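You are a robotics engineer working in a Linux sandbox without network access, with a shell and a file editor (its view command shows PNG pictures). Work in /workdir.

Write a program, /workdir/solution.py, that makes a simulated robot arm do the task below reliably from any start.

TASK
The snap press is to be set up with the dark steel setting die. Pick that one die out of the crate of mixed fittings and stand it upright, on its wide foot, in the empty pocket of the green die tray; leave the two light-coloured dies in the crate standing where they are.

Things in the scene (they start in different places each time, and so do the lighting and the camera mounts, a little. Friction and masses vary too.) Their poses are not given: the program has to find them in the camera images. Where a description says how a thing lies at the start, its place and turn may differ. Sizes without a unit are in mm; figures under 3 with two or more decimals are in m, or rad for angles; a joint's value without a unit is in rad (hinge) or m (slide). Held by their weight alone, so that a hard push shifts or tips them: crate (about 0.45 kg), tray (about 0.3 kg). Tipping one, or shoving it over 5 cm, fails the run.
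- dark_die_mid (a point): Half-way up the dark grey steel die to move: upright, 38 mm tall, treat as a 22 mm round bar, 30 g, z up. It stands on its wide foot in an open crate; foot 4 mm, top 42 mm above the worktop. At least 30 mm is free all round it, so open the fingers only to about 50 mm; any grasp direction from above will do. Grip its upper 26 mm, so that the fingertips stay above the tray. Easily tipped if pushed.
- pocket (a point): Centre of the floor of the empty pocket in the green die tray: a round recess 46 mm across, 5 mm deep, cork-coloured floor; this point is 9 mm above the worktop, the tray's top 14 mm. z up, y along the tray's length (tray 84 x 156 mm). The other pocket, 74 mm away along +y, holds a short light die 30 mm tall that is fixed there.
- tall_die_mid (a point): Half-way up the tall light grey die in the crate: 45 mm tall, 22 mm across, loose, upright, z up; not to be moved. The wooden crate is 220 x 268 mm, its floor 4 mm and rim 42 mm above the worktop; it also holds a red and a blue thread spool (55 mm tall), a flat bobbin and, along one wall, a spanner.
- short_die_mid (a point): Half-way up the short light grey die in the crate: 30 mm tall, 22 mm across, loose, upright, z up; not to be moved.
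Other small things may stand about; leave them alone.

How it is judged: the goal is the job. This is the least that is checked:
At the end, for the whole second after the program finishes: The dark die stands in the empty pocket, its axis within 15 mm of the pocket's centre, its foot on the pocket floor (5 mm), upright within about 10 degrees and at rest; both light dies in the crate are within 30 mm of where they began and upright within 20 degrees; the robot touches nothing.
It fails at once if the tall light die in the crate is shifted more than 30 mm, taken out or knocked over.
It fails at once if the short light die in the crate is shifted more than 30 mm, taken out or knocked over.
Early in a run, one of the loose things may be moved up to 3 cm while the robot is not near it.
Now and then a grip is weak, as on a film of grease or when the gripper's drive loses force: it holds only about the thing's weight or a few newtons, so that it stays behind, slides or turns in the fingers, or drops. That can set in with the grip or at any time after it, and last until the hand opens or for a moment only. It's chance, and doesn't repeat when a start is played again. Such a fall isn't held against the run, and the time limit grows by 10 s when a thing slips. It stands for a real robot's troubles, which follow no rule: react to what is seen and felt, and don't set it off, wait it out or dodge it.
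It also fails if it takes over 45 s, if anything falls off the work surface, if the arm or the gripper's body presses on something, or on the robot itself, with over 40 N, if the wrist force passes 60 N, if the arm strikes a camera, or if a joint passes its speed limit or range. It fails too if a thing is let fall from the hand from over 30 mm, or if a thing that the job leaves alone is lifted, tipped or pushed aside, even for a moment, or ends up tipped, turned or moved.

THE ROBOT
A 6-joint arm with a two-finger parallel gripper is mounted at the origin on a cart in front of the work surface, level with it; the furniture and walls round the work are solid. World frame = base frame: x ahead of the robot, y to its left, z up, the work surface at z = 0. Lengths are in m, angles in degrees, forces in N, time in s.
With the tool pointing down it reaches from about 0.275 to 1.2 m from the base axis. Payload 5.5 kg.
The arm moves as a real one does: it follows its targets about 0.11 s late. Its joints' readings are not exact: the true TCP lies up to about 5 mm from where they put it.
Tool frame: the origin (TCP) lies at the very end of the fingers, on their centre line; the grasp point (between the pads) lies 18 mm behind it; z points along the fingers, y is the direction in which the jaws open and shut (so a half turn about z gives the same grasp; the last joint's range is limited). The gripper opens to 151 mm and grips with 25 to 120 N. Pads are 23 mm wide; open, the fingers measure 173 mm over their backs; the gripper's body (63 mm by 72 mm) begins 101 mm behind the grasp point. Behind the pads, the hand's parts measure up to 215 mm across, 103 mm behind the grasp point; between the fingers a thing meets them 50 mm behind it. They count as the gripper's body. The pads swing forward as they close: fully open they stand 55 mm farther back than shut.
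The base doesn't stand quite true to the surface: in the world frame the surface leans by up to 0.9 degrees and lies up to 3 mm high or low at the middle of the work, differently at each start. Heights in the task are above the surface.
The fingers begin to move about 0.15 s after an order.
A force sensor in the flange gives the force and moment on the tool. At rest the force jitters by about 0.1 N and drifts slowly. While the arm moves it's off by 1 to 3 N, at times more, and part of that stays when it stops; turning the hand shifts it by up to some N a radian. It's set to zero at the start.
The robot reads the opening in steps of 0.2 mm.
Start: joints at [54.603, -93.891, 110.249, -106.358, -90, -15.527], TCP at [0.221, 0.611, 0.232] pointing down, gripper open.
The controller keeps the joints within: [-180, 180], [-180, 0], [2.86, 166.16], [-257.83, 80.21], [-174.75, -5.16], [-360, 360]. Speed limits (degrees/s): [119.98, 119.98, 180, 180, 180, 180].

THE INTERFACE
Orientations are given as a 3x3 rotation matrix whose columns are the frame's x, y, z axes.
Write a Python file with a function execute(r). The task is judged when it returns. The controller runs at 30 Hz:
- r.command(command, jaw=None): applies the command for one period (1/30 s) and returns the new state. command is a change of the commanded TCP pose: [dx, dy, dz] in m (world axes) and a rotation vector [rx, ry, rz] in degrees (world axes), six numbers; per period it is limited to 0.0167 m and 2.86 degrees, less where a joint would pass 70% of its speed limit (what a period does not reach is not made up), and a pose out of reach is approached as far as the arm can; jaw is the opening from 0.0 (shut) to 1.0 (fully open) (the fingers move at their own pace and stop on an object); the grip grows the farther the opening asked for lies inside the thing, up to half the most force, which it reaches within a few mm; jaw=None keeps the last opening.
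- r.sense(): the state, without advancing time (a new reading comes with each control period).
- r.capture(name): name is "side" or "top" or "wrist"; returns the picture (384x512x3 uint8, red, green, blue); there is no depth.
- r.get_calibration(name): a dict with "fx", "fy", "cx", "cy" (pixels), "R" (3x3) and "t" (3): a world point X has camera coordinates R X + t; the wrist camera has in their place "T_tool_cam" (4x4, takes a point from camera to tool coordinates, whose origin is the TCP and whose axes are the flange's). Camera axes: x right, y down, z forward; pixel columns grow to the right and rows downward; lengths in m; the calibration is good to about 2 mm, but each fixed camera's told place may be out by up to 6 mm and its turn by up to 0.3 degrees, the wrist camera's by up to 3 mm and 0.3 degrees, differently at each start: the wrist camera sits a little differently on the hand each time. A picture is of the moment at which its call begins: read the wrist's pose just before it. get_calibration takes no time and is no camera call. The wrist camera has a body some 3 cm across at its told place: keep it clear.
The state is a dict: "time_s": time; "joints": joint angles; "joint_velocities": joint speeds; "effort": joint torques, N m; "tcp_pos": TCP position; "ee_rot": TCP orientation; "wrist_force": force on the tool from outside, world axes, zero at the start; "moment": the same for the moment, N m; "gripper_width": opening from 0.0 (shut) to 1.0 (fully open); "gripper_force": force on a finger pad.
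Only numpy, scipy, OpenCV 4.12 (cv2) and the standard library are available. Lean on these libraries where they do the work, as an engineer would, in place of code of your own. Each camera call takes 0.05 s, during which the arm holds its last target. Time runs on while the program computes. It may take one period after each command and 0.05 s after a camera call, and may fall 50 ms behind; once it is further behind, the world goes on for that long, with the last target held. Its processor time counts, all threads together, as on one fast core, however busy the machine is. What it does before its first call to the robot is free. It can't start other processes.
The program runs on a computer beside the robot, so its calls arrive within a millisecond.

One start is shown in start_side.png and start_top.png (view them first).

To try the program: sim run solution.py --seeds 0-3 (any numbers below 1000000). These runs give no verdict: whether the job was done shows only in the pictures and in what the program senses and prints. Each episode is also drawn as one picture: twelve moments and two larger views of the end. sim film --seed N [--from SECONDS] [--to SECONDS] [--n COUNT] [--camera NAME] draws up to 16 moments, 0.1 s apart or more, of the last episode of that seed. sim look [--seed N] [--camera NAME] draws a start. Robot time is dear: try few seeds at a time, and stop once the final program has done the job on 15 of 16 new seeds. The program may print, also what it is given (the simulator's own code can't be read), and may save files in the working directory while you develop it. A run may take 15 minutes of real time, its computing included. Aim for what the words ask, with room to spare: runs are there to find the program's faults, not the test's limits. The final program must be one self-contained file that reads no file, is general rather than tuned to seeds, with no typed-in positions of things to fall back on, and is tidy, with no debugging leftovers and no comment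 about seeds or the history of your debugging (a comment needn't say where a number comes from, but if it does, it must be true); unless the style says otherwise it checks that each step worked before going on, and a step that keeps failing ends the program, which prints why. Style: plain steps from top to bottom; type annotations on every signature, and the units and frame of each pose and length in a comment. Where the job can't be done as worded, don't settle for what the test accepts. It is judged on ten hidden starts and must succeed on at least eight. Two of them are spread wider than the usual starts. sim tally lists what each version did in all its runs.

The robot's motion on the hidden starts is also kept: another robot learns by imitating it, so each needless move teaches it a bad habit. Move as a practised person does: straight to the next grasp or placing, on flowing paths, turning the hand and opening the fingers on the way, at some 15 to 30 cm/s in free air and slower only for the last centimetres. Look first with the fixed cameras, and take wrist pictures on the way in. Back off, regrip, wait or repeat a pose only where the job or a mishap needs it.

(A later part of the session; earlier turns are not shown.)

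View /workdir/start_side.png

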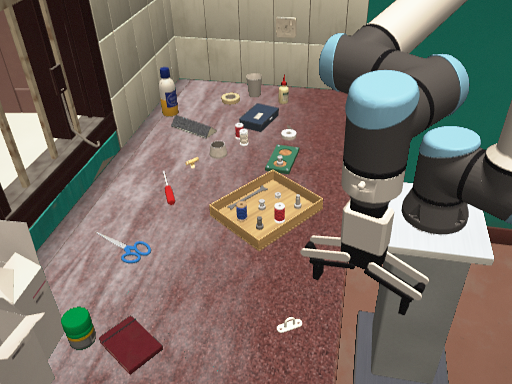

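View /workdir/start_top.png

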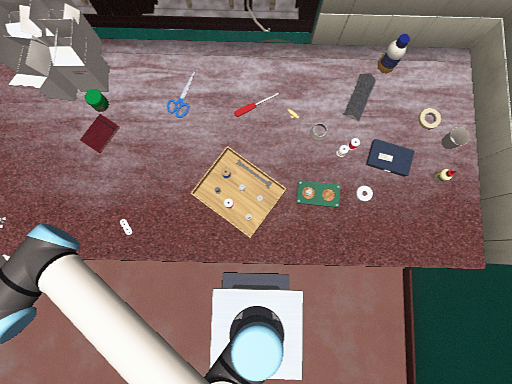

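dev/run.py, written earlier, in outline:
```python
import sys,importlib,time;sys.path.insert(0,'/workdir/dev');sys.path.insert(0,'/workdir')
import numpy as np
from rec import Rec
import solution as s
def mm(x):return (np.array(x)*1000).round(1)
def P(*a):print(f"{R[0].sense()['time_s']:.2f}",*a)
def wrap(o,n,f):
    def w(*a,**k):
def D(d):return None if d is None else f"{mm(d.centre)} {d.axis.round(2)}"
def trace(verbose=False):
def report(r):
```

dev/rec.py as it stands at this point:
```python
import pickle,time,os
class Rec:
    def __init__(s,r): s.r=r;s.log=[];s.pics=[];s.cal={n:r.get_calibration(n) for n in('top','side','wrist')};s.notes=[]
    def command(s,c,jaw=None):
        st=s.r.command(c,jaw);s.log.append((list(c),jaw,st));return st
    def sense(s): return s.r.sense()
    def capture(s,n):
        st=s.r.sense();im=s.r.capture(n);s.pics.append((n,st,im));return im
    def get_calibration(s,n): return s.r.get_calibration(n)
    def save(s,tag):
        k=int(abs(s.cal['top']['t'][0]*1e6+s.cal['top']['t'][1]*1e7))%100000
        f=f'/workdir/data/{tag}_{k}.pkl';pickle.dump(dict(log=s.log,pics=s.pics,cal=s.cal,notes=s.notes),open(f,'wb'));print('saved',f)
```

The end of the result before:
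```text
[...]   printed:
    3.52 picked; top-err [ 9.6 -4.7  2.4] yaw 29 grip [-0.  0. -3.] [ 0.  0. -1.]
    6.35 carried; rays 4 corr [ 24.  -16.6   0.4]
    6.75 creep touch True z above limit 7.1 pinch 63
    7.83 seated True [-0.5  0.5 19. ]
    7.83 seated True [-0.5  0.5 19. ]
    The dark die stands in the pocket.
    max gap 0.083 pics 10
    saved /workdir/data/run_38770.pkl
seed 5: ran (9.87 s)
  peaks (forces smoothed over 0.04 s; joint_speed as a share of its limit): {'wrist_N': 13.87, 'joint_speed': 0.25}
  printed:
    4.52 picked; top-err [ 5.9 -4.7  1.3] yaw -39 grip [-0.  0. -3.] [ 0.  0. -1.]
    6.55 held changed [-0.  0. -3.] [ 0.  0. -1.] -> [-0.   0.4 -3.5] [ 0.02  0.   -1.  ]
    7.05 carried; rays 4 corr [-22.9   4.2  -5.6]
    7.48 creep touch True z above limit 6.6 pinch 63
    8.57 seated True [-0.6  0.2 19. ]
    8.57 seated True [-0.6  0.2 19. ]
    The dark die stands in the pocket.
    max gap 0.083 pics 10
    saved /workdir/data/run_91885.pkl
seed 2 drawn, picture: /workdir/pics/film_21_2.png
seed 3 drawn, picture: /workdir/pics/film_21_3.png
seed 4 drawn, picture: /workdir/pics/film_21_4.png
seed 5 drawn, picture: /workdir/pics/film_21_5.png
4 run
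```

```bash
cd /workdir; cat > dev/drop.py <<'E'
import sys;sys.path.insert(0,'/workdir/dev')
import run,numpy as np
from rec import Rec
class Drop(Rec):
    t0=None;n=0
    def command(s,c,jaw=None):
        st=s.r.sense()
        if s.t0 is None and st['gripper_force']>50:
            k=int(abs(s.cal['top']['t'][0]*1e6))%1000/1000
            s.t0=st['time_s']+0.25+2.0*k;print('forced drop at',round(s.t0,2))
        if s.t0 and st['time_s']>s.t0 and s.n<7:
            s.n+=1;jaw=25/151
        return Rec.command(s,c,jaw)
def execute(r):run.execute(r,Drop)
E
sim run dev/drop.py --seeds 6-9
```

```text
seed 6: ran (13.23 s)
  peaks (forces smoothed over 0.04 s; joint_speed as a share of its limit): {'wrist_N': 12.53, 'joint_speed': 0.28}
  printed:
    3.85 picked; top-err [ 6.4 -1.5  7. ] yaw -14 grip [-0. -0. -3.] [ 0.  0. -1.]
    forced drop at 4.1
    Looking again: the die slipped out of the fingers.
    5.57 anyhow [557.2 263.   30. ] [0. 0. 1.] [ 0.94 -0.9 ] 1
    5.72 anyhow [557.2 262.9  30. ] [0. 0. 1.] [ 0.95 -0.89] 1
    5.72 seated False [122.4 555.9  14. ]
    7.12 picked; top-err [ 0.1  0.2 -0.1] yaw -14 grip [ 0. -0. -3.] [ 0.  0. -1.]
    8.90 held changed [ 0. -0. -3.] [ 0.  0. -1.] -> [ 0.   0.3 -2.8] [ 0.03  0.   -1.  ]
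    10.35 carried; rays 4 corr [22.2 -5.3 -0.5]
    10.85 creep touch True z above limit 5.6 pinch 63
    11.93 seated True [-0.3 -0.2 19. ]
    11.93 seated True [-0.3 -0.2 19. ]
    The dark die stands in the pocket.
    max gap 0.083 pics 14
       grip 4.08 [556. 264.  34.] w=21.0 f=17.8
       grip 4.12 [556. 264.  37.] w=21.5 f=9.7
    saved /workdir/data/run_43119.pkl
seed 7: ran (20.83 s)
  peaks (forces smoothed over 0.04 s; joint_speed as a share of its limit): {'wrist_N': 25.11, 'joint_speed': 0.38}
  printed:
    3.28 picked; top-err [ 6.5 -0.9  9. ] yaw 18 grip [-0. -0. -3.] [ 0.  0. -1.]
    forced drop at 5.49
    4.70 held changed [-0. -0. -3.] [ 0.  0. -1.] -> [-0.  -1.1 -2.3] [-0.  0. -1.]
    5.92 carried; rays 4 corr [-13.2 -11.6  -5.5]
    8.32 creep touch True z above limit 10.5 pinch 3
    9.43 seated False None
    Looking again: the die did not end up standing in the pocket.
    9.65 anyhow [ 484.4 -147.9   27.7] [ 0.01 -1.    0.  ] [ 0.93 -0.93] 2
    9.80 anyhow [ 484.5 -147.9   27.7] [ 0.02 -1.    0.  ] [ 0.95 -0.92] 2
    9.80 seated False [ -0.7 -27.3  16. ]
    14.32 creep touch False z above limit 1.3 pinch 0
    14.62 picked; top-err [0. 0. 0.] yaw -90 grip [ -4.4   0.  -10.5] [ 0.87 -0.   -0.5 ]
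    16.20 held changed [ -4.4   0.  -10.5] [ 0.87 -0.   -0.5 ] -> [-5.5 -0.8 -6.5] [ 0.85 -0.   -0.53]
    17.68 carried; rays 6 corr [1.5 2.7 3. ]
    18.32 creep touch True z above limit 3.4 pinch 62
    19.53 seated True [ 1.6  1.1 19. ]
    19.53 seated True [ 1.6  1.1 19. ]
    The dark die stands in the pocket.
    max gap 0.083 pics 18
    saved /workdir/data/run_12512.pkl
seed 8: ran (21.33 s)
  peaks (forces smoothed over 0.04 s; joint_speed as a share of its limit): {'wrist_N': 29.12, 'joint_speed': 0.4}
  printed:
    3.38 picked; top-err [4.5 2.1 3.8] yaw 25 grip [ 0. -0. -3.] [ 0.  0. -1.]
    forced drop at 5.42
    4.77 held changed [ 0. -0. -3.] [ 0.  0. -1.] -> [ 0.  -1.3 -1.6] [ 0.01  0.   -1.  ]
    5.75 held changed [ 0.  -1.3 -1.6] [ 0.01  0.   -1.  ] -> [-0.  -0.2  4.8] [ 0.03  0.   -1.  ]
    5.98 carried; rays 4 corr [16.3  2.8  8.9]
    8.25 creep touch False z above limit 1.3 pinch 0
    9.37 seated False None
    Looking again: the die did not end up standing in the pocket.
    9.55 anyhow [ 555.9 -332.8   14.8] [ 0.16 -0.99  0.  ] [ 0.96 -0.9 ] 4
    9.70 anyhow [ 555.9 -333.1   14.8] [ 0.16 -0.99  0.  ] [ 0.96 -0.91] 2
    9.70 seated False [ 28.8 -81.4   0.4]
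    14.42 creep touch False z above limit 1.3 pinch 0
    14.72 picked; top-err [0. 0. 0.] yaw -81 grip [ -4.4  -0.  -10.5] [ 0.87  0.   -0.5 ]
    16.63 held changed [ -4.4  -0.  -10.5] [ 0.87  0.   -0.5 ] -> [-8.5 -1.7  0. ] [ 0.86 -0.   -0.51]
    18.08 carried; rays 6 corr [5.7 4.5 8.9]
    18.82 creep touch False z above limit 1.5 pinch 61
    20.03 seated True [ 8.7  0.7 19. ]
    20.03 seated True [ 8.7  0.7 19. ]
    The dark die stands in the pocket.
    max gap 0.083 pics 18
    saved /workdir/data/run_10923.pkl
seed 9: ran (8.67 s)
  peaks (forces smoothed over 0.04 s; joint_speed as a share of its limit): {'wrist_N': 21.83, 'joint_speed': 0.21}
  printed:
    3.62 picked; top-err [ 1.7 -4.3  2. ] yaw 22 grip [-0. -0. -3.] [ 0.  0. -1.]
    forced drop at 5.79
    4.67 held changed [-0. -0. -3.] [ 0.  0. -1.] -> [-0.   1.4 -3.3] [ 0.03  0.   -1.  ]
    6.15 carried; rays 4 corr [15.2  2.  -0.1]
    6.28 creep touch True z above limit 13.3 pinch 60
    7.37 seated True [-0.6 -0.8 19. ]
    7.37 seated True [-0.6 -0.8 19. ]
    The dark die stands in the pocket.
    max gap 0.083 pics 10
    saved /workdir/data/run_9125.pkl
seed 6 drawn, picture: /workdir/pics/film_25_6.png
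seed 7 drawn, picture: /workdir/pics/film_25_7.png
seed 8 drawn, picture: /workdir/pics/film_25_8.png
seed 9 drawn, picture: /workdir/pics/film_25_9.png
4 run
```

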